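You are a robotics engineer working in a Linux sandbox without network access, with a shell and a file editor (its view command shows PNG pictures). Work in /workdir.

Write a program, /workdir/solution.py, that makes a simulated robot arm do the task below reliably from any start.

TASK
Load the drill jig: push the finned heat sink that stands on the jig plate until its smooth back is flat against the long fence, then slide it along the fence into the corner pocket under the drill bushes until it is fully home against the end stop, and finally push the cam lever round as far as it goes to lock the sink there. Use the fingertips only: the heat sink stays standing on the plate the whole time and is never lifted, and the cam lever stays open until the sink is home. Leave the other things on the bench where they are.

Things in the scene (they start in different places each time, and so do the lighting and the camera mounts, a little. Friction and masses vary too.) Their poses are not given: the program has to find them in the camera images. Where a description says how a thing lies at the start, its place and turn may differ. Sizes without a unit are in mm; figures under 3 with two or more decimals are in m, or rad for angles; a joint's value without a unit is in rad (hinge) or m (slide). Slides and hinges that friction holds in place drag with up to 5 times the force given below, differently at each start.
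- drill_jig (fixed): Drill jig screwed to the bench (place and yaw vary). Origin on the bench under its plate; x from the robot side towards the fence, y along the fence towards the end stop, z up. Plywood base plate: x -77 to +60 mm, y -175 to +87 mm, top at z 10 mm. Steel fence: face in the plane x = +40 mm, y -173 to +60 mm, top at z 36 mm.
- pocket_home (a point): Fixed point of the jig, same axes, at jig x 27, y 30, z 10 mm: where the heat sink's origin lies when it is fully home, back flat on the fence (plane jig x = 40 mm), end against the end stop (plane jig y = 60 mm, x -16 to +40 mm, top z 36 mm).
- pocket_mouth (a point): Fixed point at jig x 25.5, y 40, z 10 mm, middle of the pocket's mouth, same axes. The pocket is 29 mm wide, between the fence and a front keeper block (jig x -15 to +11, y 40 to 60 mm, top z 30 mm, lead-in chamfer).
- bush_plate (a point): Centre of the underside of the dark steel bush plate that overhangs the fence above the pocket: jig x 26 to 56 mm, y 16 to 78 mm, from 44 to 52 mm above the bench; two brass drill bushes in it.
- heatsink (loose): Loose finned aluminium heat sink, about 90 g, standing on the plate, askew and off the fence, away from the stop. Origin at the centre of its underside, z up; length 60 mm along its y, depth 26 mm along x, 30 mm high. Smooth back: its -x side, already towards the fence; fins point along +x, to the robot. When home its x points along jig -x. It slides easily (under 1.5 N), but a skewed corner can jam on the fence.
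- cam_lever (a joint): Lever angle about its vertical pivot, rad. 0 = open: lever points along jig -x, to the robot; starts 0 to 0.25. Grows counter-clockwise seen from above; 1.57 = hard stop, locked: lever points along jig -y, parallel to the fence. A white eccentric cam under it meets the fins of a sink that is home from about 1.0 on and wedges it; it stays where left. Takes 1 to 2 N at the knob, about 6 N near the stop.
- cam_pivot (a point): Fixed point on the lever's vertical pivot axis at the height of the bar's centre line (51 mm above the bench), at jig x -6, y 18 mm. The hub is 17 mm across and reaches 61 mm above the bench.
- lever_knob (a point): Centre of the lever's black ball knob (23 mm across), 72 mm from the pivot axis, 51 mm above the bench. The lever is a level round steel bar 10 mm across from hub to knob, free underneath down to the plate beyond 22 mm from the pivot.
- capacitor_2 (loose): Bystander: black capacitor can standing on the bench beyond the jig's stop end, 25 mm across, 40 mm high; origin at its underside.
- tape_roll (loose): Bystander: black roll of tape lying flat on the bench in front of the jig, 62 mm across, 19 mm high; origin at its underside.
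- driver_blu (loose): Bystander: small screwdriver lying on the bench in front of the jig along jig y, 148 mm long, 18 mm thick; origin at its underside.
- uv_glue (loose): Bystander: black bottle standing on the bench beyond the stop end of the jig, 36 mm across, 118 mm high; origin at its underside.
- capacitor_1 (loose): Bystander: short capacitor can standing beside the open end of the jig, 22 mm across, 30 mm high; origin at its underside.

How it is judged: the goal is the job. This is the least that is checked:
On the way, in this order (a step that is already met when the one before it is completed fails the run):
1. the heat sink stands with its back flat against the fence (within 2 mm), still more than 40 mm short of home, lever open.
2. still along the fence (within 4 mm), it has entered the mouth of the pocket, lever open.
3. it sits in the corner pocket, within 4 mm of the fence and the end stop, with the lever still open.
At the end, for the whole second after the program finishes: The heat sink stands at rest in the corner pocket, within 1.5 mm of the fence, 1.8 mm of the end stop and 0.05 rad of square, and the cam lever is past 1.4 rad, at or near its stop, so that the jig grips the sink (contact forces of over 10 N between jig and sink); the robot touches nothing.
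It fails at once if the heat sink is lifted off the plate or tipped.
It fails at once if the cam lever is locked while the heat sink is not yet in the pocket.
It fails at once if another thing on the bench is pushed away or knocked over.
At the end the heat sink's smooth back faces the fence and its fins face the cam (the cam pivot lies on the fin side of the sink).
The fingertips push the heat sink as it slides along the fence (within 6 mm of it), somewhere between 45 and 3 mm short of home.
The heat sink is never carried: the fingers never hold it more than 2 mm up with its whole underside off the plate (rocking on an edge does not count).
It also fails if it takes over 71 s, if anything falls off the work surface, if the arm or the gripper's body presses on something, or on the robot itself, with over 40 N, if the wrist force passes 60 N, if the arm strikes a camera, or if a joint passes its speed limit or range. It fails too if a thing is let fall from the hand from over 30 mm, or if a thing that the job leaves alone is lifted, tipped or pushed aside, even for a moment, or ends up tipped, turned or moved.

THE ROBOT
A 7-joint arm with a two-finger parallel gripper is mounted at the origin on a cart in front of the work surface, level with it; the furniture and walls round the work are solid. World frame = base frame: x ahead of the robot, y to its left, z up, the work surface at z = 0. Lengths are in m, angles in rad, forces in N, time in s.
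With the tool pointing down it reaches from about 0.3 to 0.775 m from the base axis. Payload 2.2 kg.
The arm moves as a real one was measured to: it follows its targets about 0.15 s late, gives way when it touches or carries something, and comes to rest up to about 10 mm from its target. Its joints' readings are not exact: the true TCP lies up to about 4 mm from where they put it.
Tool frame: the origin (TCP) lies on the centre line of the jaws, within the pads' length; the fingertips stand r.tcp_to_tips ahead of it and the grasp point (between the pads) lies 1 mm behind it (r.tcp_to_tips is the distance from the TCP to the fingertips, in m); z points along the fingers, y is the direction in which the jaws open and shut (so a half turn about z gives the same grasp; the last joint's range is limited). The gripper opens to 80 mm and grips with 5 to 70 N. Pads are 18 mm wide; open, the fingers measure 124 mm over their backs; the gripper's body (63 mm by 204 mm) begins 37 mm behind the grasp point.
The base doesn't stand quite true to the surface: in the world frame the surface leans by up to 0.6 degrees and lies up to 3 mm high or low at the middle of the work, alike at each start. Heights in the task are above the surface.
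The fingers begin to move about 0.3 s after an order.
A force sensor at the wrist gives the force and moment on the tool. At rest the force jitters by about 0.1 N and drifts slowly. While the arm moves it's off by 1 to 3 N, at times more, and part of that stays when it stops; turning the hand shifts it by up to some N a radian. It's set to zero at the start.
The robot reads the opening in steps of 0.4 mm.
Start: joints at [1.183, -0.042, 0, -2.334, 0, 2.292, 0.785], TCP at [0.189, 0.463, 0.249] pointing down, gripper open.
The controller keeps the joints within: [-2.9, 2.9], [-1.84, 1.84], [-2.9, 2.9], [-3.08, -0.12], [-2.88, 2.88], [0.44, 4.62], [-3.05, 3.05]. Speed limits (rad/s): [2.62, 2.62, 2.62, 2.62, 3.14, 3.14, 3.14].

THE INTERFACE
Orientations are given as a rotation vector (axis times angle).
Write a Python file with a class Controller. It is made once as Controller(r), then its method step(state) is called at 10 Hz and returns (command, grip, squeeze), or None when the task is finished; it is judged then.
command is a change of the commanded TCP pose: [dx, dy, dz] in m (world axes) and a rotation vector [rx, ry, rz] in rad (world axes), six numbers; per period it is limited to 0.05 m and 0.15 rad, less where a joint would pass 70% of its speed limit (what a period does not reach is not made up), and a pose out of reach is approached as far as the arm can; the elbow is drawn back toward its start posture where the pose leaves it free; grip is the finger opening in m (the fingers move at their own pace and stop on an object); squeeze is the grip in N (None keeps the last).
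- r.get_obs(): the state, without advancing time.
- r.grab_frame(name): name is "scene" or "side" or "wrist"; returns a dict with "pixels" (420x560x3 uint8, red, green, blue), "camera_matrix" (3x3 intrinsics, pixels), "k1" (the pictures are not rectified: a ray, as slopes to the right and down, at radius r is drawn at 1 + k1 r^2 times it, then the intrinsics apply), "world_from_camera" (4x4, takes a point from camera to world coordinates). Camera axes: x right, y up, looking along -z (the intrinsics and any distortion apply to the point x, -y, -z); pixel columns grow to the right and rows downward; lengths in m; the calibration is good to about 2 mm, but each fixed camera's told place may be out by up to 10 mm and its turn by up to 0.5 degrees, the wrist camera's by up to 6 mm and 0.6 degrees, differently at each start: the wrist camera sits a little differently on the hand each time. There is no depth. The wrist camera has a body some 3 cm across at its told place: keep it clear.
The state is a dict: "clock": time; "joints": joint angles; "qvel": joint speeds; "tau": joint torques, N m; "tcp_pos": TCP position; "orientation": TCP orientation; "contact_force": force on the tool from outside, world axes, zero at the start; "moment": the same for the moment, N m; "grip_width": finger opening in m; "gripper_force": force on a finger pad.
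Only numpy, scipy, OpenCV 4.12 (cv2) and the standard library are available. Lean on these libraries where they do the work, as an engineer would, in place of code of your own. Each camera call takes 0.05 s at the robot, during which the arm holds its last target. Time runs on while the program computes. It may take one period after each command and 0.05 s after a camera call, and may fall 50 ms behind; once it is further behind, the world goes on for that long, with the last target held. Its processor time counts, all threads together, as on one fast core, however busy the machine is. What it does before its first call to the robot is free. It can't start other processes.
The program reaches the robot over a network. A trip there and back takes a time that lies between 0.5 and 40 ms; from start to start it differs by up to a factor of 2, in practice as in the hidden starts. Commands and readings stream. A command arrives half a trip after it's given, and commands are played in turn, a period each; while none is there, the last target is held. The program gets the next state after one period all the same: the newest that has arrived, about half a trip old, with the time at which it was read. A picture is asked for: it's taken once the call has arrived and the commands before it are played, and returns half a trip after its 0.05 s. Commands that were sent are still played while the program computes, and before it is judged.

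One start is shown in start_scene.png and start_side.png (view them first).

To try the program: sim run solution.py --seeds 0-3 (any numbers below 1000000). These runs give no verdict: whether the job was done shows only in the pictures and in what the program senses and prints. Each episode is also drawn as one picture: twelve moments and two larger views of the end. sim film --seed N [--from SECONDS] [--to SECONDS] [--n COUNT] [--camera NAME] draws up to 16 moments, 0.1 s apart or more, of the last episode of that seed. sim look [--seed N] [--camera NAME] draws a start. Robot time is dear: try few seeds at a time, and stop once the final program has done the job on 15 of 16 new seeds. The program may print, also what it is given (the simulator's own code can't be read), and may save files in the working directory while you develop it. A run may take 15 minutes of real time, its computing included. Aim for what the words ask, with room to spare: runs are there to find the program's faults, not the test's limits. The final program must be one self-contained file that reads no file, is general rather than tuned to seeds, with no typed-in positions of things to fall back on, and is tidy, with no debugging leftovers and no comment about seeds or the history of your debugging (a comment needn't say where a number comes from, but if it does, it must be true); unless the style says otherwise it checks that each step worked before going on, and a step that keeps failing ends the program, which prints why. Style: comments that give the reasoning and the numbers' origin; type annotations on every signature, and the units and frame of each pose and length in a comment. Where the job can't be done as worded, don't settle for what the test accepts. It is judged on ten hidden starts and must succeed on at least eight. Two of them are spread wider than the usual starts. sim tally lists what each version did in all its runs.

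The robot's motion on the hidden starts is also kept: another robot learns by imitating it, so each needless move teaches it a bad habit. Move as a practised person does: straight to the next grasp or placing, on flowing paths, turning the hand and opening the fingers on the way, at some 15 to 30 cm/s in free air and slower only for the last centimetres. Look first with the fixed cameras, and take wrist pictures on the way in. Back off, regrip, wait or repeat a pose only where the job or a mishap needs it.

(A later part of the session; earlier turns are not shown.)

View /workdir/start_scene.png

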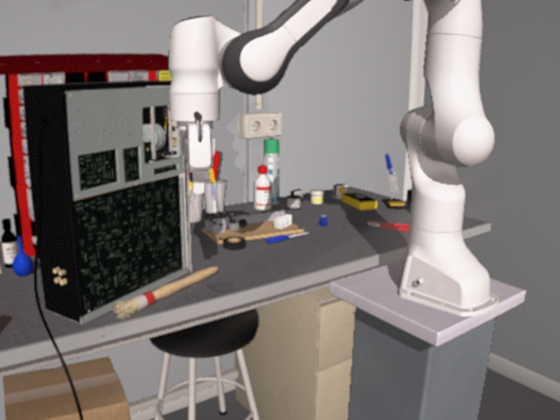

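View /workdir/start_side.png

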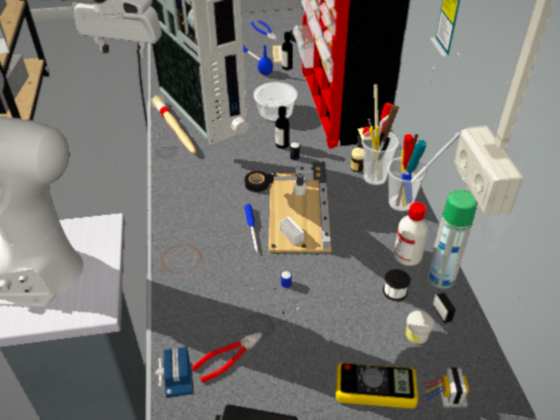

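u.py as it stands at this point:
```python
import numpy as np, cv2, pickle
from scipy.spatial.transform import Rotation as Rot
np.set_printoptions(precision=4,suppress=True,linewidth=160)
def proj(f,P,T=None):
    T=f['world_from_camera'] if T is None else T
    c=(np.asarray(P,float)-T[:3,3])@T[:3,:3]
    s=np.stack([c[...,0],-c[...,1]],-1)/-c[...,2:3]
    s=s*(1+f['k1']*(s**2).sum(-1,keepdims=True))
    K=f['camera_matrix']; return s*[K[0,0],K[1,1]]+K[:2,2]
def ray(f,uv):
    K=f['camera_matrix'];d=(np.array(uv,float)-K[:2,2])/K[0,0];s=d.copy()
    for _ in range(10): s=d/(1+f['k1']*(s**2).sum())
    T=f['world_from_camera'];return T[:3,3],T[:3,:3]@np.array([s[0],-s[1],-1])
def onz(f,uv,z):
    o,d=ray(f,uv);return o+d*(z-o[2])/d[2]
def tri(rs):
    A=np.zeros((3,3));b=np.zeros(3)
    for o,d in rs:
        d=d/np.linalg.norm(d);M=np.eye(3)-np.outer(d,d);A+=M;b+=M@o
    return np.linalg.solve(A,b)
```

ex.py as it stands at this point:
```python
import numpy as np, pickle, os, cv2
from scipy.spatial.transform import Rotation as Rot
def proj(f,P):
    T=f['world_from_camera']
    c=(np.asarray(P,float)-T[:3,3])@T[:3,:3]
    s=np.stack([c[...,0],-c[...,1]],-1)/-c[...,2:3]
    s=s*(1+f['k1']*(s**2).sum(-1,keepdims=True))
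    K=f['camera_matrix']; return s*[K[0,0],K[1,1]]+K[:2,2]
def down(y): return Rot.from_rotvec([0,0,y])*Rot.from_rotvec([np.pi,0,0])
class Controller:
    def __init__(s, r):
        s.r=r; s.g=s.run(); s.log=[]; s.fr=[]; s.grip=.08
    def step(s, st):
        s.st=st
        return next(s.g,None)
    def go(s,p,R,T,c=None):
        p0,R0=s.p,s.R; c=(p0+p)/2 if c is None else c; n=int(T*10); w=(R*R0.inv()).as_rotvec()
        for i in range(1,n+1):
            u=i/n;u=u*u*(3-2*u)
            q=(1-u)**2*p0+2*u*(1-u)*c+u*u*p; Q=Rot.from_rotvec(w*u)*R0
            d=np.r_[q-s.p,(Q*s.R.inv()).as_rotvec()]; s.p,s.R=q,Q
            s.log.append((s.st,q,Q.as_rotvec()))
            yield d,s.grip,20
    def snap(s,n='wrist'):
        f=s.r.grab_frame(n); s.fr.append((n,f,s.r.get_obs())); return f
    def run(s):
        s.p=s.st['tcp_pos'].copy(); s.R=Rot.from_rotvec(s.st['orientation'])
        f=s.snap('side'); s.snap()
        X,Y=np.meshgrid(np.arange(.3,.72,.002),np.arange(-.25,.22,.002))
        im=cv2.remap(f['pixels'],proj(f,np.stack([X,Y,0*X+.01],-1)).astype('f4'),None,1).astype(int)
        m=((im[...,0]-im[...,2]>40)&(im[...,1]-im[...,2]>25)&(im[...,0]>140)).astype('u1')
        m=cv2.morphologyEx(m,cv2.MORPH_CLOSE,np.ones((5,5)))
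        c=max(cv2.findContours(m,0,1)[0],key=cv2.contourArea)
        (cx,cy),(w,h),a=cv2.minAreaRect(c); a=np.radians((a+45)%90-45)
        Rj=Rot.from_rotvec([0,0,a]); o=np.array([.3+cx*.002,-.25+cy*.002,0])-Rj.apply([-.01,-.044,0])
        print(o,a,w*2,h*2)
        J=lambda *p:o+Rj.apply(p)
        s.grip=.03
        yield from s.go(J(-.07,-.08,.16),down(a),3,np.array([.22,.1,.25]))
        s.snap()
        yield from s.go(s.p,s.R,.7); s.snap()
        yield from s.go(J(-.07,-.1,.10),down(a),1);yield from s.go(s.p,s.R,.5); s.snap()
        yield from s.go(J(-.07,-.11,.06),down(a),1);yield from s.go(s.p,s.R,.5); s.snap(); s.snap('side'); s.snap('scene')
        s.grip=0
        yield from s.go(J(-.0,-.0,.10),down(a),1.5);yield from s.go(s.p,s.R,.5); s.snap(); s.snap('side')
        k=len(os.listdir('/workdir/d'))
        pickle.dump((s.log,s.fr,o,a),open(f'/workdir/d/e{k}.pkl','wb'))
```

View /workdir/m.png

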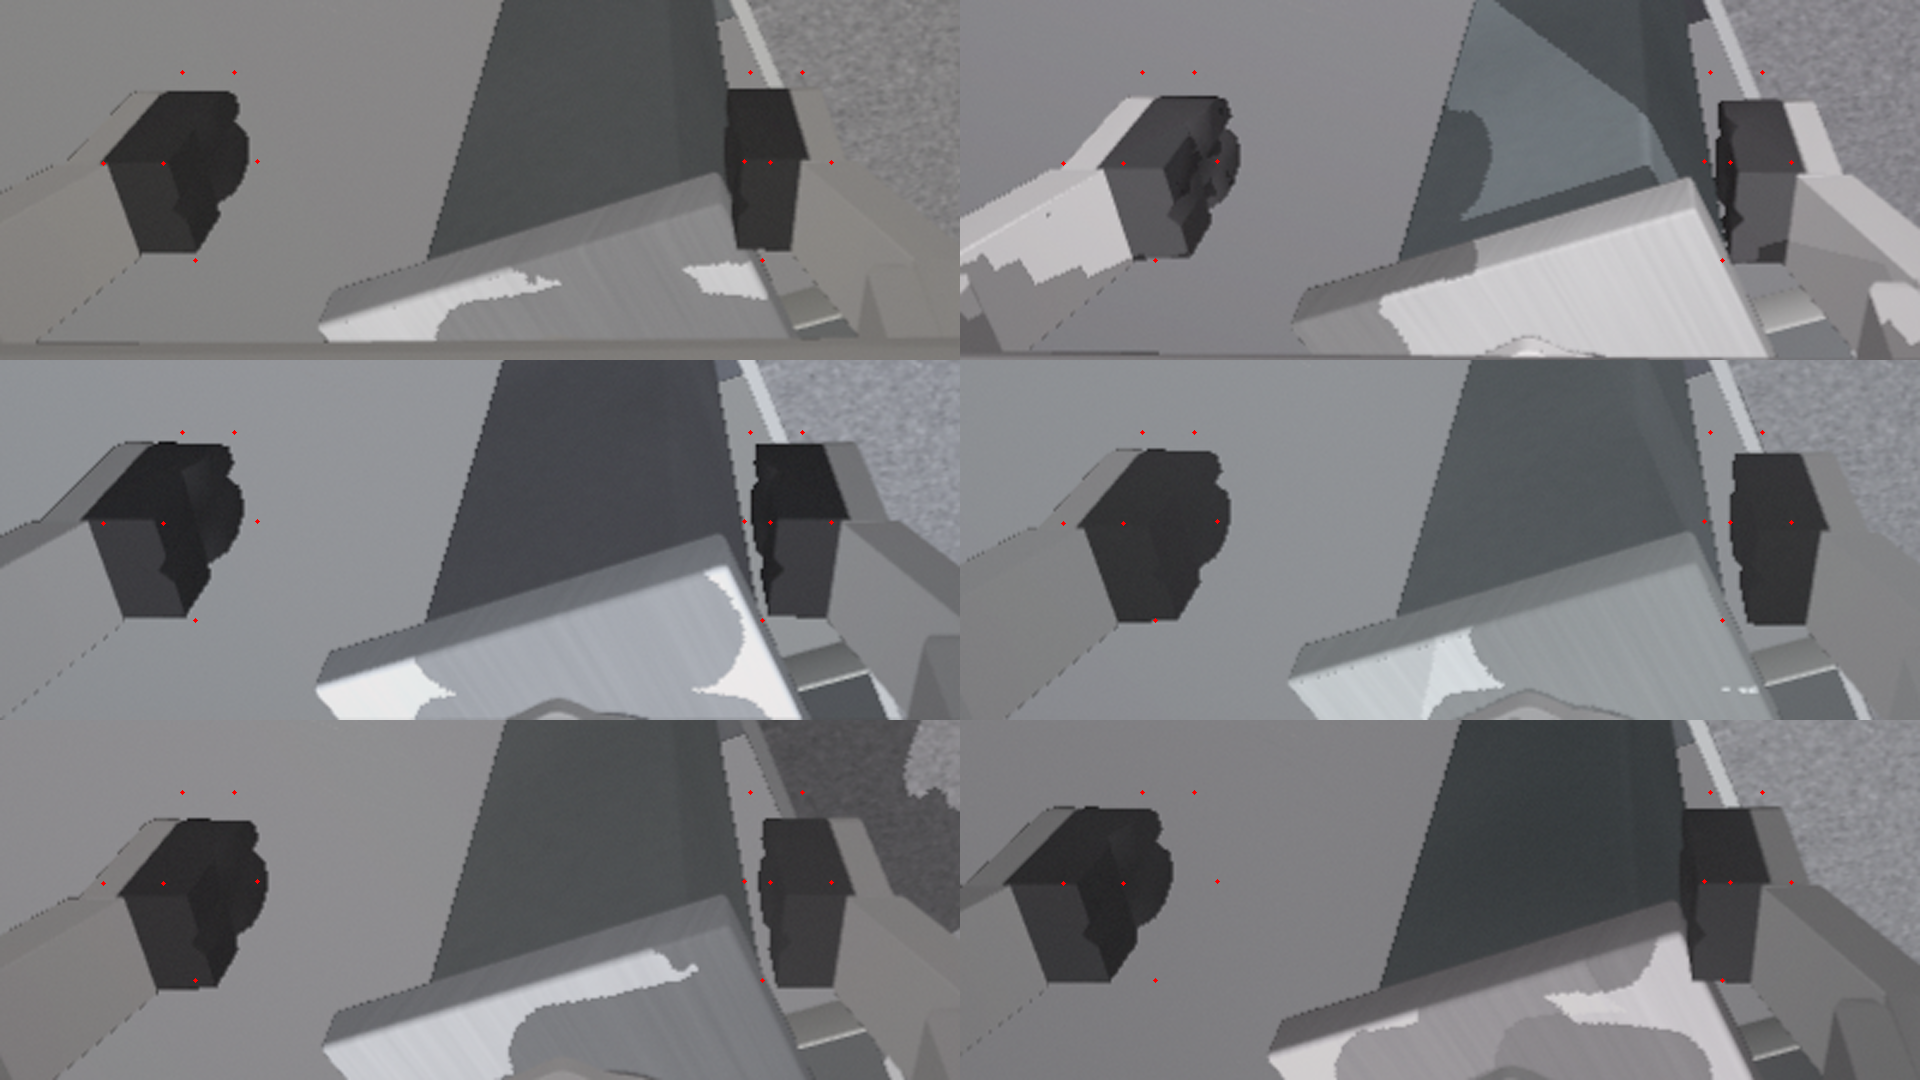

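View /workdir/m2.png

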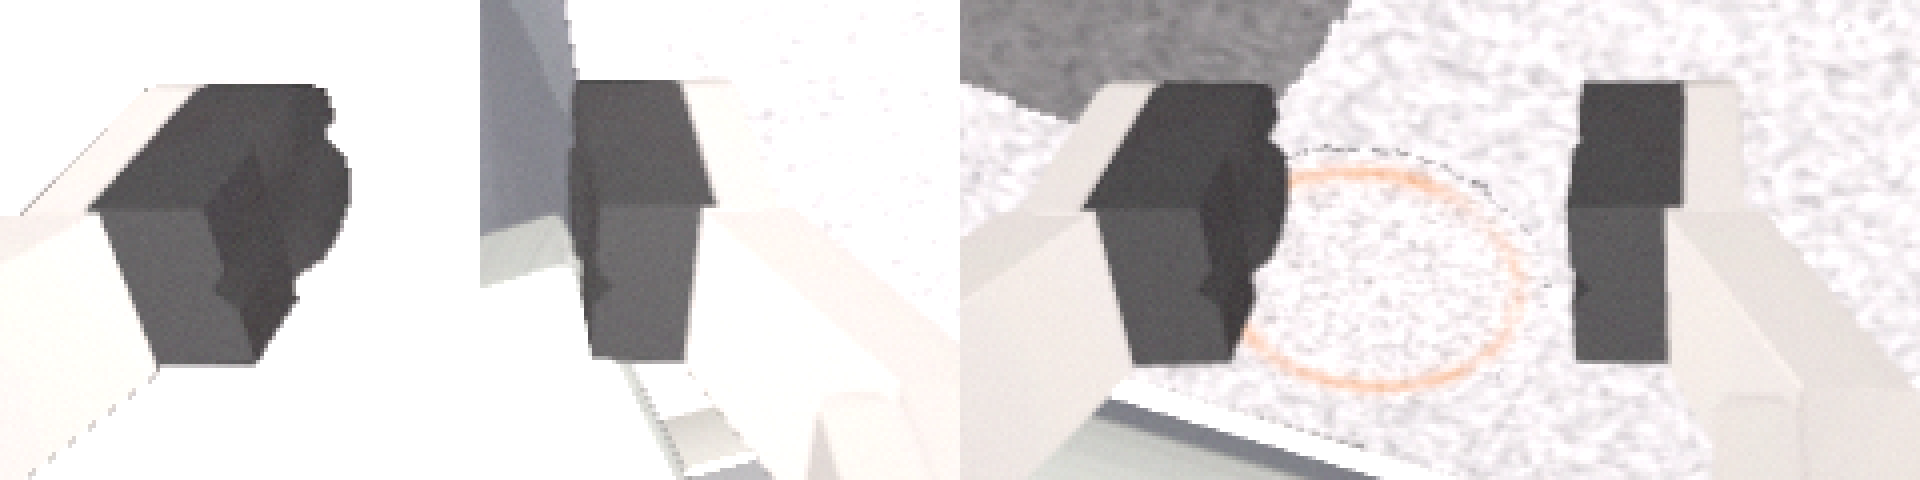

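```bash
cd /workdir; cat > p1.py <<'E'
"""Load the drill jig: sink to the fence, along it into the pocket, then lock the cam.

The side camera finds the jig and the sink roughly; a wrist picture on the way in finds
them to a millimetre or two; every push then ends by touch, and the place where it ends
tells whether it worked.

Lengths are in m, angles in rad, forces in N, times in s. Frames: world (robot base),
tool (TCP), and jig (origin under the plate, x to the fence, y to the end stop, z up).
A "placement" is [x, y, z, yaw] of one upright frame in another.
"""
from __future__ import annotations

from dataclasses import dataclass, replace
from typing import Any, Callable, Generator, Iterator, NamedTuple

import cv2
import numpy as np
from scipy.optimize import least_squares
from scipy.spatial.transform import Rotation

Array = np.ndarray
Command = tuple[Array, float, float]
Motion = Generator[Command, None, Any]

cv2.setNumThreads(1)  # all threads count against the time budget

# ---- The jig and the sink, from the task's description (m, jig frame).
PLATE_LO = np.array([-0.077, -0.175, 0.0])
PLATE_HI = np.array([0.060, 0.087, 0.010])
PLATE_TOP = PLATE_HI[2]
FENCE_X, FENCE_TOP = 0.040, 0.036
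STOP_Y = 0.060
PIVOT = np.array([-0.006, 0.018, 0.051])
KNOB_ARM, KNOB_RADIUS = 0.072, 0.0115
LEVER_STOP = 1.57  # rad
SINK_DEPTH, SINK_LENGTH, SINK_HEIGHT = 0.026, 0.060, 0.030
# The sink's box about its origin. Here its x axis points from the fins to the back, so
# that its yaw in the jig frame is its skew: 0 when it is square to the fence.
SINK_LO = np.array([-SINK_DEPTH / 2, -SINK_LENGTH / 2, 0.0])
SINK_HI = np.array([SINK_DEPTH / 2, SINK_LENGTH / 2, SINK_HEIGHT])

# ---- The fingers (m, tool frame).
# Outline of the black pad as the wrist camera sees it, y counted from the pad's gripping
# face; measured in wrist pictures at two jaw openings.
PAD_OUTLINE = np.array([[0.0085, 0.0015, 0.0052], [0.0085, 0.0090, 0.0052],
                        [0.0085, 0.0090, -0.0093], [0.0085, 0.0077, -0.0096],
                        [-0.0085, 0.0077, -0.0096], [-0.0085, 0.0015, -0.0096]])


class Failure(Exception):
    """A step did not work; the message says why."""


# ======================================================================== geometry
def place(placement: Array, points: Array) -> Array:
    """Points (m, ... x 3) of a frame, in the frame in which `placement` (... x 4) is given."""
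    c, s = np.cos(placement[..., 3]), np.sin(placement[..., 3])
    x, y, z = np.moveaxis(np.asarray(points, float), -1, 0)
    return np.stack([placement[..., 0] + c * x - s * y, placement[..., 1] + s * x + c * y,
                     placement[..., 2] + z], axis=-1)


def unplace(placement: Array, points: Array) -> Array:
    """The inverse of `place`."""
    return place(np.array([0.0, 0.0, 0.0, -placement[3]]), points - placement[:3])


def grid(*axes: Array) -> Array:
    """Every combination of the values on the axes, one to a row."""
    return np.stack(np.meshgrid(*axes, indexing="ij"), axis=-1).reshape(-1, len(axes))


def lever_point(angle: Array | float, radius: Array | float) -> Array:
    """Point of the lever's centre line (m, jig frame), `radius` from the pivot."""
    x, y = -radius * np.cos(angle), -radius * np.sin(angle)
    return PIVOT + np.stack([x, y, np.zeros_like(x)], axis=-1)


# ========================================================================== vision
@dataclass(frozen=True)
class View:
    """A one-channel picture and the camera that took it, posed in some frame."""
    image: Array
    intrinsics: Array  # pixels
    k1: float
    axes: Array  # columns: the camera's x, y, z in that frame
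    eye: Array  # m, in that frame

    @staticmethod
    def of(frame: dict[str, Any], image: Array) -> View:
        """A grabbed frame's camera, as told, in the world frame."""
        pose = frame["world_from_camera"]
        return View(image, frame["camera_matrix"], frame["k1"], pose[:3, :3], pose[:3, 3])

    def seen_from(self, placement: Array) -> View:
        """The same view, posed in the frame that stands at `placement`."""
        back = Rotation.from_euler("z", -placement[3]).as_matrix()
        return replace(self, axes=back @ self.axes, eye=unplace(placement, self.eye))

    def project(self, points: Array) -> Array:
        """Pixels (column, row) of points (m, ... x 3)."""
        local = (points - self.eye) @ self.axes
        slope = local[..., :2] * [1.0, -1.0] / -local[..., 2:]
        slope *= 1.0 + self.k1 * (slope[..., :1] ** 2 + slope[..., 1:] ** 2)
        return slope * np.diag(self.intrinsics)[:2] + self.intrinsics[:2, 2]

    def sample(self, pixels: Array) -> Array:
        """Image values at pixels (rows x columns x 2); NaN outside the picture."""
        return cv2.remap(self.image, pixels.astype(np.float32), None, cv2.INTER_LINEAR,
                         borderMode=cv2.BORDER_CONSTANT, borderValue=np.nan)

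    def at(self, points: Array) -> Array:
        """Image values at points (m, rows x columns x 3)."""
        return self.sample(self.project(points))


def woodness(pixels: Array) -> Array:
    """About 1 on plywood, 0 on metal and bench. Being a colour ratio, it ignores shadows."""
    red, green, blue = cv2.split(cv2.GaussianBlur(pixels.astype(np.float32), (3, 3), 0.6))
    yellow = ((red + green) / 2 - blue) / ((red + green) / 2 + 15.0)
    # Most of any picture is grey, so a low quantile is the tint of the light.
    tint = np.quantile(yellow[::8, ::8], 0.25)
    return np.clip((yellow - np.float32(tint)) / np.float32(0.28), 0.0, 1.3)


def edge_samples(starts: Array, ends: Array, spacing: float) -> Array:
    """Samples along straight edges, as N x 2 x 3: a point and one 1 mm further on (m)."""
    samples = []
    for start, end in zip(starts, ends):
        length = np.linalg.norm(end - start)
        points = np.linspace(start, end, max(int(length / spacing), 1) + 2)[1:-1]
        samples.append(np.stack([points, points + (end - start) / length * 0.001], axis=1))
    return np.concatenate(samples)


def box_outline(lo: Array, hi: Array, eye: Array) -> tuple[Array, Array]:
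    """Starts and ends (m) of the level edges of a box's silhouette, seen from `eye` above.

    They run counter-clockwise: the -y, +x, +y and -x sides. A side that faces the eye
    ends at its foot, a hidden one at its top.
    """
    corners = np.array([[lo[0], lo[1]], [hi[0], lo[1]], [hi[0], hi[1]], [lo[0], hi[1]]])
    facing = [eye[1] < lo[1], eye[0] > hi[0], eye[1] > hi[1], eye[0] < lo[0]]
    heights = np.where(facing, lo[2], hi[2])
    return np.c_[corners, heights], np.c_[np.roll(corners, -1, axis=0), heights]


def edge_normals(pixels: Array) -> Array:
    """Unit normals to the left, as one looks at the picture, of projected edge samples."""
    along = pixels[..., 1, :] - pixels[..., 0, :]
    along /= np.linalg.norm(along, axis=-1, keepdims=True)
    return along[..., ::-1] * [1.0, -1.0]


def fit_edges(view: View, model: Callable[[Array], Array], guess: Array, spread: Array,
              reaches: tuple[int, ...]) -> tuple[Array, Array]:
    """Fit a model's edges to steps in the image, which is higher on each edge's left.

    `model` maps parameters to edge samples, and `spread` is how far each parameter may be
    from `guess`. Each pass looks `reach` pixels to either side of the edges. Returns the
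    parameters and, for each sample, whether an edge was found within a pixel or so of it.
    """
    params = guess
    for reach in reaches:
        pixels = view.project(model(params))
        normals = edge_normals(pixels)
        offsets = np.arange(-reach - 1, reach + 1.25, 0.5)
        profiles = view.sample(pixels[:, :1] + offsets[:, None] * normals[:, None])
        steps = np.nan_to_num(profiles[:, 4:] - profiles[:, :-4])
        # Of two like steps the nearer is taken.
        best = np.argmax(steps * (1 - 0.3 * (offsets[2:-2] / reach) ** 2), axis=1)
        found = steps[np.arange(len(best)), best] > 0.2
        targets = pixels[:, 0] + offsets[2:-2][best, None] * normals

        def residuals(scaled: Array) -> Array:
            miss = view.project(model(guess + scaled * spread)[:, 0]) - targets
            return np.r_[found * np.sum(miss * normals, axis=1), 0.5 * scaled]

        fit = least_squares(residuals, (params - guess) / spread, loss="cauchy",
                            f_scale=max(reach / 4, 0.7), max_nfev=6)
        params = guess + fit.x * spread
    return params, found & (np.abs(fit.fun[:len(found)]) < 1.3)


def search_jig(view: View) -> Array:
    """Rough placement of the jig in the world: the best plate-sized patch of plywood."""
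    cell = 0.005
    xs, ys = np.arange(0.15, 0.92, cell), np.arange(-0.45, 0.45, cell)  # the arm's reach
    bench = grid(xs, ys, [PLATE_TOP]).reshape(len(xs), len(ys), 3)
    wood = np.minimum(np.nan_to_num(view.at(bench)), np.float32(0.7))
    span = np.arange(-32, 33) * cell
    patch = grid(span, span, [0.0]).reshape(len(span), len(span), 3)
    middle = np.array([PLATE_LO[0] + FENCE_X, PLATE_LO[1] + PLATE_HI[1], 0.0]) / 2
    half = np.array([FENCE_X, PLATE_HI[1]]) - middle[:2]
    best, jig = -np.inf, np.zeros(4)
    for yaw in np.arange(-0.9, 0.91, 0.06):  # the fence is on the side away from the robot
        local = np.abs(unplace(np.array([0.0, 0.0, 0.0, yaw]), patch)[..., :2]) - half
        outside = np.maximum(local[..., 0], local[..., 1])
        template = np.select([outside < 0, outside < 0.02], [1.0, -1.0]).astype(np.float32)
        _, score, _, (col, row) = cv2.minMaxLoc(cv2.matchTemplate(wood, template, cv2.TM_CCORR))
        if score > best:
            centre = np.array([xs[row] - span[0], ys[col] - span[0], 0.0, yaw])
            best, jig = score, np.r_[place(centre, -middle), yaw]
    return jig


def fit_jig(view: View, guess: Array, spread: Array, reaches: tuple[int, ...]) -> Array:
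    """Placement of the jig in the world, from the borders of the plywood in a world view."""
    eye = unplace(guess, view.eye)
    starts, ends = box_outline(PLATE_LO, PLATE_HI, eye)
    # The fence takes the place of the far side; the stop and cam hide part of two sides.
    fence_z = PLATE_TOP if eye[0] < FENCE_X else FENCE_TOP
    starts[1], ends[1] = [FENCE_X, -0.170, fence_z], [FENCE_X, -0.010, fence_z]
    ends[0, 0], starts[2, 0] = 0.030, -0.030
    sides = [edge_samples(starts[i:i + 1], ends[i:i + 1], spacing)
             for i, spacing in enumerate((0.004, 0.007, 0.002, 0.007))]
    samples = np.concatenate(sides)
    jig, matched = fit_edges(view, lambda p: place(p, samples), guess, spread, reaches)
    counts = [m.sum() for m in np.split(matched, np.cumsum([len(s) for s in sides])[:-1])]
    if min(counts[0], counts[2], counts[1] + counts[3]) < 5 or sum(counts) < 40:
        raise Failure(f"the jig's plate is not clear in the picture (edge points {counts})")
    return jig


def sink_samples(eye: Array, sink: Array, sides: list[int], spacing: float) -> Array:
    """Edge samples (m, sink frame) on the given sides of the sink, plywood on their left."""
    starts, ends = box_outline(SINK_LO, SINK_HI, unplace(sink, eye))
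    return edge_samples(ends[sides], starts[sides], spacing)


def search_sink(view: View) -> Array:
    """Rough placement of the sink in the jig frame: the grey block on the open plate."""
    cell = 0.002
    xs, ys = np.arange(-0.075, FENCE_X, cell), np.arange(-0.170, -0.015, cell)
    # What is plate at the sink's half height depends on the line of sight.
    points = grid(xs, ys, [PLATE_TOP + SINK_HEIGHT / 2]).reshape(len(xs), len(ys), 3)
    behind = view.eye + (points - view.eye) * (view.eye[2] - PLATE_TOP) / (view.eye - points)[..., 2:]
    on_plate = ((behind[..., 0] > PLATE_LO[0]) & (behind[..., 0] < FENCE_X - 0.005)
                & (behind[..., 1] > PLATE_LO[1]))
    grey = cv2.blur((on_plate & (view.at(points) < 0.4)).astype(np.float32), (21, 15),
                    borderType=cv2.BORDER_CONSTANT)
    _, _, _, (col, row) = cv2.minMaxLoc(grey)
    shifts = np.arange(-0.015, 0.016, 0.003)
    best, sink = -np.inf, np.zeros(4)
    for skew in np.arange(-1.0, 1.01, 0.1):
        centre = np.array([xs[row], ys[col], PLATE_TOP, skew])
        outline = sink_samples(view.eye, centre, [0, 1, 2, 3], 0.006)
        outward = np.cross([0.0, 0.0, 1.0], outline[:, 1] - outline[:, 0]) * 3  # 3 mm
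        tried = centre + grid(shifts, shifts, [0.0], [0.0])
        outer, inner = (view.at(place(tried[:, None], outline[:, 0] + sign * outward))
                        for sign in (1, -1))
        scores = np.nan_to_num(outer - 1.5 * inner).mean(axis=1)
        if scores.max() > best:
            best, sink = scores.max(), tried[scores.argmax()]
    return sink


def fit_sink(view: View, guess: Array, sides: list[int], spread: Array, reaches: tuple[int, ...]) -> Array:
    """Placement of the sink in the jig frame, from its silhouette on the plywood."""
    samples = sink_samples(view.eye, guess, sides, 0.002)
    sink, matched = fit_edges(view, lambda p: place(p, samples), guess, spread, reaches)
    if matched.mean() < 0.4:
        raise Failure(f"the heat sink is not clear in the picture ({matched.mean():.0%} of its outline)")
    return sink


def find_lever(view: View) -> float:
    """Lever angle (rad): where a bar-wide grey stripe lies on the plywood, in a jig view."""
    angles = np.arange(-0.15, 1.75, 0.01)
    radii = np.linspace(0.024, 0.058, 12)
    turn = angles[:, None]
    bar, left, right = (view.at(lever_point(turn + side / radii, radii))
                        for side in (0.0, 0.008, -0.008))
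    scores = np.nan_to_num((left + right) / 2 - bar).mean(axis=1)
    scores = cv2.GaussianBlur(scores, (1, 0), sigmaX=0, sigmaY=4).ravel()
    if scores.max() < 0.15:
        raise Failure("the lever is not clear in the picture")
    return float(angles[scores.argmax()])


def find_mount_error(frame: dict[str, Any], state: dict[str, Any]) -> Array:
    """How far the wrist camera sits from its told place (m, tool frame), from the pads."""
    grey = cv2.cvtColor(frame["pixels"], cv2.COLOR_RGB2GRAY).astype(np.float32)
    darkness = -np.log(cv2.GaussianBlur(grey, (3, 3), 0.6) + 5.0)
    view = View.of(frame, darkness)
    to_tool = Rotation.from_rotvec(state["orientation"]).as_matrix().T
    view = replace(view, axes=to_tool @ view.axes, eye=to_tool @ (view.eye - state["tcp_pos"]))
    pad = PAD_OUTLINE + [0.0, state["grip_width"] / 2, 0.0]
    samples = np.concatenate([edge_samples(line[:-1], line[1:], 0.0012)
                              for line in (pad[::-1], pad * [1.0, -1.0, 1.0])])
    shifts = np.arange(-0.0075, 0.0076, 0.00125)  # 6 mm of mounting, 0.6 degrees of turn
    tried = grid(shifts, shifts, shifts)
    across = 2.0 * edge_normals(view.project(samples[::2]))
    pixels = view.project(samples[::2, 0] - tried[:, None])
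    contrast = np.nan_to_num(view.sample(pixels + across) - view.sample(pixels - across))
    guess = tried[np.minimum(contrast, 0.6).sum(axis=1).argmax()]
    error, matched = fit_edges(view, lambda p: samples - p, guess, np.full(3, 0.003), (3, 2))
    if matched.mean() < 0.5:
        raise Failure("the finger pads are not clear in the wrist picture")
    return error
E
cat > t1.py <<'E'
from u import *; import p1 as S, time
st,fr=pickle.load(open('d/s0.pkl','rb'));f=dict(fr['wrist']);E=[]
for s in range(10,34):
    f['pixels']=cv2.imread(f'w/{s}.png')[...,::-1].copy();t=time.process_time()
    try: e=S.find_mount_error(f,st);E.append(e);print(s,e*1e3,time.process_time()-t)
    except S.Failure as x: print(s,x)
print(np.mean(E,0)*1e3,np.std(E,0)*1e3)
for k in (2,3,4):
    log,fr,o,a=pickle.load(open(f'd/e{k}.pkl','rb'));t=time.process_time()
    f=fr[0][1];v=S.View.of(f,S.woodness(f['pixels']));j0=S.search_jig(v);t1=time.process_time()
    j=S.fit_jig(v,j0,np.array([.01,.01,1e-4,.05]),(5,2));vj=v.seen_from(j);t2=time.process_time()
    s0=S.search_sink(vj);t3=time.process_time();s=S.fit_sink(vj,s0,[0,1,2,3],np.array([.005,.005,1e-5,.1]),(3,2))
    print('side',j0,j,s0,s,S.find_lever(vj),np.diff([t,t1,t2,t3,time.process_time()]))
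    e=S.find_mount_error(fr[1][1],fr[1][2]);print('mount',e)
    for n,f,st in fr[2:]:
        if n!='wrist':continue
        v=S.View.of(f,S.woodness(f['pixels']));v=S.replace(v,eye=v.eye+Rot.from_rotvec(st['orientation']).apply(e))
        try:
            jj=S.fit_jig(v,j,np.array([.015,.015,.005,.03]),(30,10,3));vj=v.seen_from(jj)
            s0=S.search_sink(vj);s=S.fit_sink(vj,s0,[0,1,2],np.array([.005,.005,1e-5,.1]),(6,2))
            print(' ',S.unplace(j,st['tcp_pos']),jj,s0,s,S.find_lever(vj))
        except S.Failure as x: print(x)
E
python3 t1.py
```

```text
10 [ 3.3789  2.9635 -3.2322] 0.03177721
11 [ 4.4423 -2.0748 -2.7349] 0.02434417100000008
12 [-2.9773 -0.3155  2.7283] 0.020341211999999942
13 [-0.3673 -3.4652  1.4497] 0.02176217299999994
14 [ 1.9301 -2.1593  0.4767] 0.023098601000000052
15 [-2.3119  4.6249  2.9   ] 0.018866295000000033
16 [2.1296 0.436  2.4401] 0.01826057000000003
17 [-4.6107  0.5301  2.1956] 0.05191144899999989
18 [ 2.3232 -1.4836  3.4743] 0.018963194999999988
19 [ 0.9213  2.4483 -0.8237] 0.01752121200000012
20 [-1.1708 -1.0306  1.4413] 0.015984768000000038
21 [-2.3118 -0.5945  0.0424] 0.021532222000000045
22 [ 2.2576 -1.3468 -2.7476] 0.021282486000000045
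23 [-0.083  -1.0675  3.8748] 0.021328699999999978
24 [-4.4914  3.7562 -3.2513] 0.022697321999999964
25 [2.2122 2.8438 0.2433] 0.02364522899999999
26 [3.4781 0.4691 1.2912] 0.02103405200000008
27 [-0.1324 -3.9524 -3.3704] 0.020725182999999925
28 [-2.4521  2.1176 -3.7089] 0.023107721999999997
29 [ 2.8053 -1.2981  2.3924] 0.022389041999999915
30 [ 3.3897 -0.9939 -2.7671] 0.022357463999999938
31 [-3.8388 -4.6639 -1.1755] 0.022813266
32 [-1.6917  0.0092  1.6978] 0.023685846000000232
33 [-5.87   -0.868  -2.4398] 0.016099182000000045
[-0.1267 -0.2131  0.0165] [2.939  2.3353 2.4603]
side [0.5518 0.1227 0.     0.36  ] [ 0.5476  0.1297 -0.      0.3635] [-0.039 -0.072  0.01  -0.4  ] [-0.0387 -0.071   0.01   -0.4059] 0.16000000000000028 [0.0277 0.007  0.0154 0.0076]
mount [0.0018 0.0034 0.0003]
  [-0.0987 -0.0853  0.163 ] [ 0.5455  0.139  -0.0011  0.363 ] [-0.039 -0.073  0.01  -0.4  ] [-0.0407 -0.0732  0.01   -0.4001] 0.12000000000000025
  [-0.095  -0.0863  0.1603] [ 0.5457  0.1389 -0.0008  0.3641] [-0.039 -0.073  0.01  -0.4  ] [-0.041  -0.0732  0.01   -0.4002] 0.12000000000000025
the jig's plate is not clear in the picture (edge points [np.int64(26), np.int64(0), np.int64(0), np.int64(30)])
the jig's plate is not clear in the picture (edge points [np.int64(25), np.int64(0), np.int64(0), np.int64(23)])
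  [-0.0271 -0.0022  0.0958] [ 0.5465  0.1384 -0.0011  0.363 ] [-0.04  -0.072  0.01  -0.4  ] [-0.0412 -0.0736  0.01   -0.4023] 0.11000000000000024
side [ 0.5348 -0.0074  0.     -0.42  ] [ 0.5416  0.0001 -0.     -0.3825] [-0.01  -0.076  0.01   0.2  ] [-0.0114 -0.0754  0.01    0.1412] 0.14000000000000026 [0.0231 0.0062 0.0148 0.0072]
mount [ 0.0026 -0.0028  0.0015]
  [-0.0878 -0.1014  0.163 ] [ 0.5491  0.0007 -0.0004 -0.3821] [-0.013 -0.077  0.01   0.2  ] [-0.0125 -0.0788  0.01    0.1592] 0.14000000000000026
  [-0.0845 -0.101   0.1616] [ 0.5493  0.0005 -0.0003 -0.3831] [-0.013 -0.077  0.01   0.2  ] [-0.0126 -0.0787  0.01    0.1594] 0.14000000000000026
the jig's plate is not clear in the picture (edge points [np.int64(26), np.int64(0), np.int64(0), np.int64(29)])
the jig's plate is not clear in the picture (edge points [np.int64(25), np.int64(0), np.int64(0), np.int64(23)])
  [-0.0138 -0.0194  0.1017] [ 0.5492  0.0001 -0.0015 -0.3794] [-0.012 -0.076  0.01   0.2  ] [-0.0132 -0.0757  0.01    0.1593] 0.15000000000000027
side [0.5758 0.115  0.     0.06  ] [0.5711 0.1297 0.     0.1204] [-0.019 -0.127  0.01  -0.   ] [-0.0201 -0.1266  0.01   -0.0233] 0.0700000000000002 [0.0241 0.0076 0.0156 0.0065]
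mount [ 0.0039 -0.0012 -0.0014]
  [-0.0836 -0.1032  0.1627] [ 0.5659  0.1161 -0.0011  0.113 ] [-0.02  -0.126  0.01  -0.   ] [-0.0222 -0.1262  0.01   -0.0069] 0.0700000000000002
  [-0.0794 -0.1031  0.1599] [ 0.5657  0.1161 -0.0011  0.1127] [-0.02  -0.127  0.01  -0.   ] [-0.0222 -0.1272  0.01   -0.0056] 0.0700000000000002
the jig's plate is not clear in the picture (edge points [np.int64(26), np.int64(22), np.int64(0), np.int64(32)])
the jig's plate is not clear in the picture (edge points [np.int64(26), np.int64(18), np.int64(0), np.int64(26)])
  [-0.0148 -0.0186  0.1018] [ 0.5655  0.116  -0.0005  0.1086] [-0.022 -0.131  0.01  -0.   ] [-0.022  -0.1303  0.01    0.0013] 0.08000000000000021
```

```bash
cd /workdir; cat > t2.py <<'E'
from u import *; import p1 as S, time
out=[]
for k in (2,3,4):
    log,fr,o,a=pickle.load(open(f'd/e{k}.pkl','rb'))
    f=fr[0][1];v=S.View.of(f,S.woodness(f['pixels']));j0=S.search_jig(v)
    j=S.fit_jig(v,j0,np.array([.01,.01,1e-4,.05]),(5,2));e=S.find_mount_error(fr[1][1],fr[1][2]);row=[]
    for n,f,st in (fr[3],fr[-2]):
        v=S.View.of(f,S.woodness(f['pixels']));v=S.replace(v,eye=v.eye+Rot.from_rotvec(st['orientation']).apply(e))
        jj=S.fit_jig(v,j,np.array([.015,.015,.005,.03]),(30,10,3));vj=v.seen_from(jj)
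        s0=S.search_sink(vj);s=S.fit_sink(vj,s0,[0,1,2],np.array([.005,.005,1e-5,.1]),(6,2))
        c=vj.project(S.place(s,np.array([0,0,.015]))).astype(int)-60
        for img in (f['pixels'][...,::-1],cv2.cvtColor((v.image*190).astype('u1'),cv2.COLOR_GRAY2BGR)):
          im=cv2.resize(img[c[1]:c[1]+120,c[0]:c[0]+120],None,fx=4,fy=4,interpolation=cv2.INTER_CUBIC)
          for u in vj.project(S.place(s,S.sink_samples(vj.eye,s,[0,1,2,3],.002)[:,0])): cv2.circle(im,tuple(((u-c+.5)*4).astype(int)),1,(0,0,255),-1)
          row.append(im)
    out.append(np.hstack(row))
cv2.imwrite('m.png',np.vstack(out))
E
python3 t2.py
```

View /workdir/m.png

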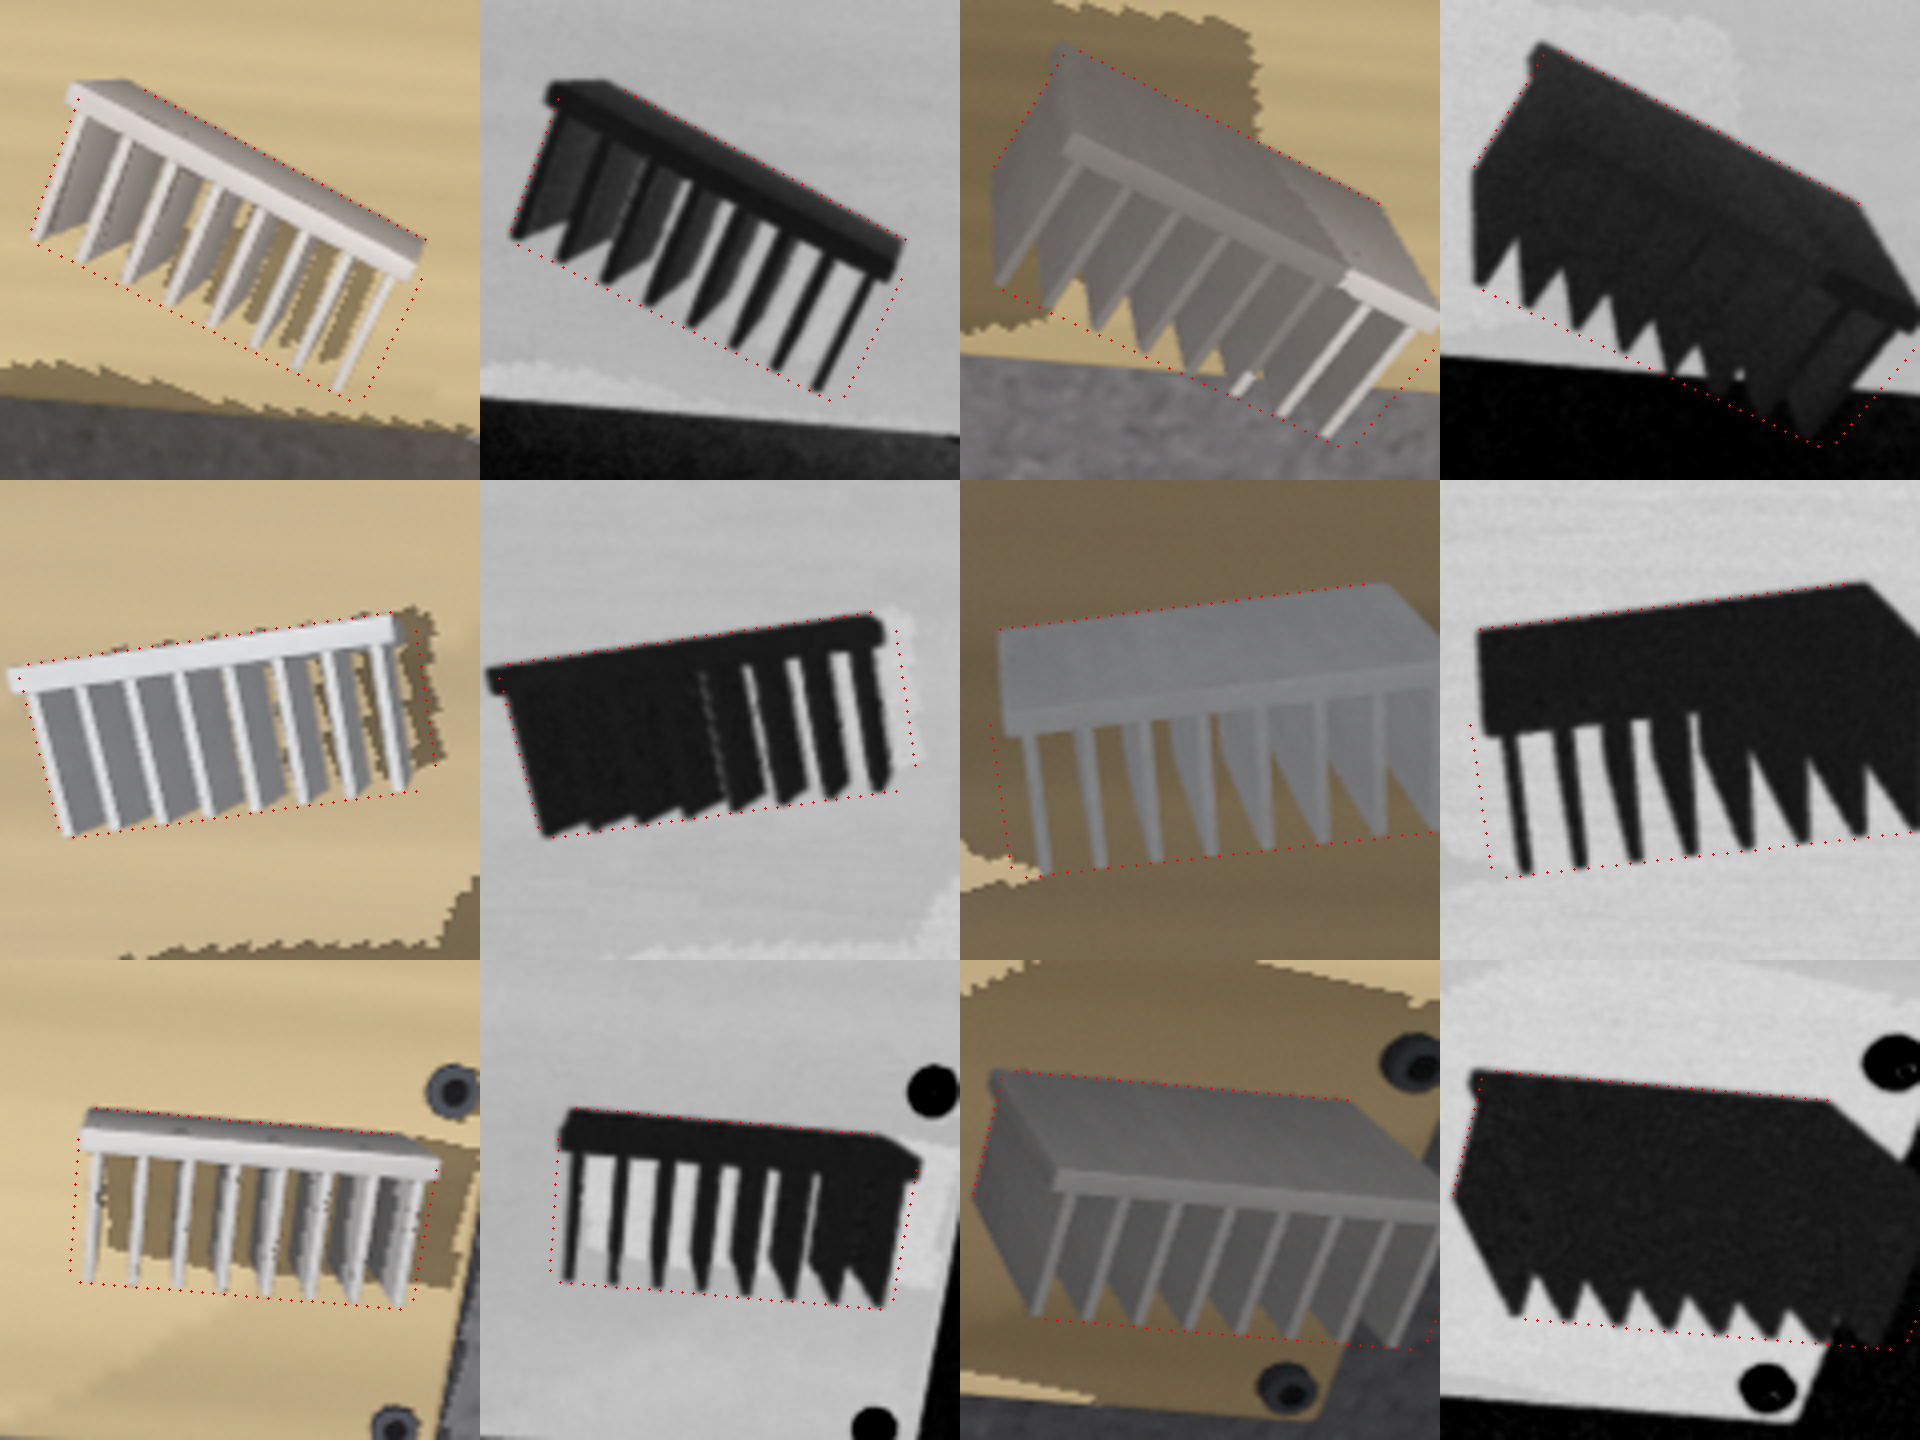

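```bash
cd /workdir; cat > t3.py <<'E'
from u import *
L=[pickle.load(open(f'd/e{k}.pkl','rb'))[0] for k in (2,3,4)]
for log in L:
  t=np.array([l[0]['clock'] for l in log]);m=np.array([l[0]['tcp_pos'] for l in log]);c=np.array([l[1] for l in log]);res=[]
  for lag in np.arange(.2,.34,.01):
    for w in (0.0,.05,.1,.15):
      p=np.mean([np.stack([np.interp(t-lag-d,t,c[:,i]) for i in range(3)],1) for d in(-w,0,w)],0)
      res.append((np.sqrt((np.diff(m-p,axis=0)[3:]**2).mean())*1e3,np.sqrt(((m-p)**2).mean())*1e3,lag,w))
  print(np.array(sorted(res)[:3]))
  lag,w=sorted(res)[0][2:]
p=np.mean([np.stack([np.interp(t-lag-d,t,c[:,i]) for i in range(3)],1) for d in(-w,0,w)],0)
print(np.c_[t,c*1e3,(m-p)*1e3][::2].round(1))
E
python3 t3.py
```

```text
[[0.7444 3.9343 0.28   0.05  ]
 [0.7485 4.0143 0.27   0.05  ]
 [0.7536 3.94   0.28   0.1   ]]
[[0.7156 3.861  0.27   0.05  ]
 [0.7229 3.7897 0.28   0.05  ]
 [0.723  3.8633 0.27   0.    ]]
[[0.7293 3.9266 0.28   0.05  ]
 [0.7293 3.9919 0.27   0.05  ]
 [0.7362 3.9935 0.27   0.    ]]
[[  0.  188.8 459.4 248.3  -0.2   2.4  -0. ]
 [  0.3 190.6 441.7 248.3  -0.4   3.4  -0.3]
 [  0.5 194.7 409.7 248.1   1.4   3.6  -4.8]
 [  0.7 202.2 367.3 247.    4.5   3.8  -6.5]
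 [  0.9 214.2 318.5 244.8   5.2   2.2  -5.3]
 [  1.1 231.6 267.2 240.8   6.    0.1  -5.1]
 [  1.3 255.  216.7 234.9   6.9  -1.4  -5.1]
 [  1.5 284.3 169.7 227.1   6.3  -2.8  -4.3]
 [  1.7 318.7 128.2 217.4   3.8  -4.6  -2.3]
 [  1.9 356.6  93.5 206.3  -0.2  -4.9   2.3]
 [  2.1 395.9  65.9 194.6  -6.   -3.9   5.1]
 [  2.3 433.9  45.2 183.1  -6.3  -4.3   7.1]
 [  2.5 467.3  30.8 172.8  -6.3  -2.9   6.6]
 [  2.7 492.6  21.9 165.   -6.1  -1.8   5.4]
 [  2.9 506.7  17.6 160.6  -5.8  -2.4   4.2]
 [  3.1 508.6  17.  160.   -5.3  -1.    2.5]
 [  3.4 508.6  17.  160.   -4.5  -0.3   0.7]
 [  3.6 508.6  17.  160.   -4.2   0.2   0.5]
 [  3.8 508.6  17.  160.   -4.1   0.5   0.2]
 [  4.  509.   15.  153.8  -3.9   0.9   0.1]
 [  4.2 510.   10.1 138.9  -4.5   1.3   2.8]
 [  4.4 511.2   4.3 121.1  -6.2   0.1   3.1]
 [  4.6 512.1  -0.6 106.2  -7.   -1.    1.1]
 [  4.8 512.5  -2.6 100.   -7.9  -1.    0.3]
 [  5.  512.5  -2.6 100.   -7.3  -0.6   1.2]
 [  5.2 512.5  -2.6 100.   -6.    0.4   2.1]
 [  5.4 512.6  -2.9  98.9  -5.8   0.8   2. ]
 [  5.7 513.   -4.7  91.4  -5.8   1.2   2.7]
 [  5.9 513.5  -7.5  80.   -6.3   1.3   3.8]
 [  6.1 514.1 -10.3  68.6  -7.7   0.7   2.7]
 [  6.3 514.4 -12.1  61.1  -8.    0.5   2.1]
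 [  6.5 514.5 -12.4  60.   -7.4   0.7   2.2]
 [  6.7 514.5 -12.4  60.   -6.5   1.1   2.5]
 [  6.9 514.5 -12.4  60.   -5.8   1.6   2.9]
 [  7.3 516.8  -6.5  61.9  -6.4   0.3   2.2]
 [  7.5 522.7   8.9  67.   -6.    0.3   2.1]
 [  7.7 531.1  30.4  74.1  -3.1   2.5   2.6]
 [  7.9 540.4  54.5  82.   -0.9   3.8   2.6]
 [  8.1 549.4  77.7  89.6  -0.9   5.5   3. ]
 [  8.3 556.7  96.5  95.8  -1.7   5.2   4.4]
 [  8.5 561.  107.6  99.5  -2.6   4.2   4.9]
 [  8.7 561.6 109.2 100.   -2.9   2.5   3.7]
 [  8.9 561.6 109.2 100.   -2.8   0.4   2.4]
 [  9.1 561.6 109.2 100.   -2.9   0.3   1.8]]
```

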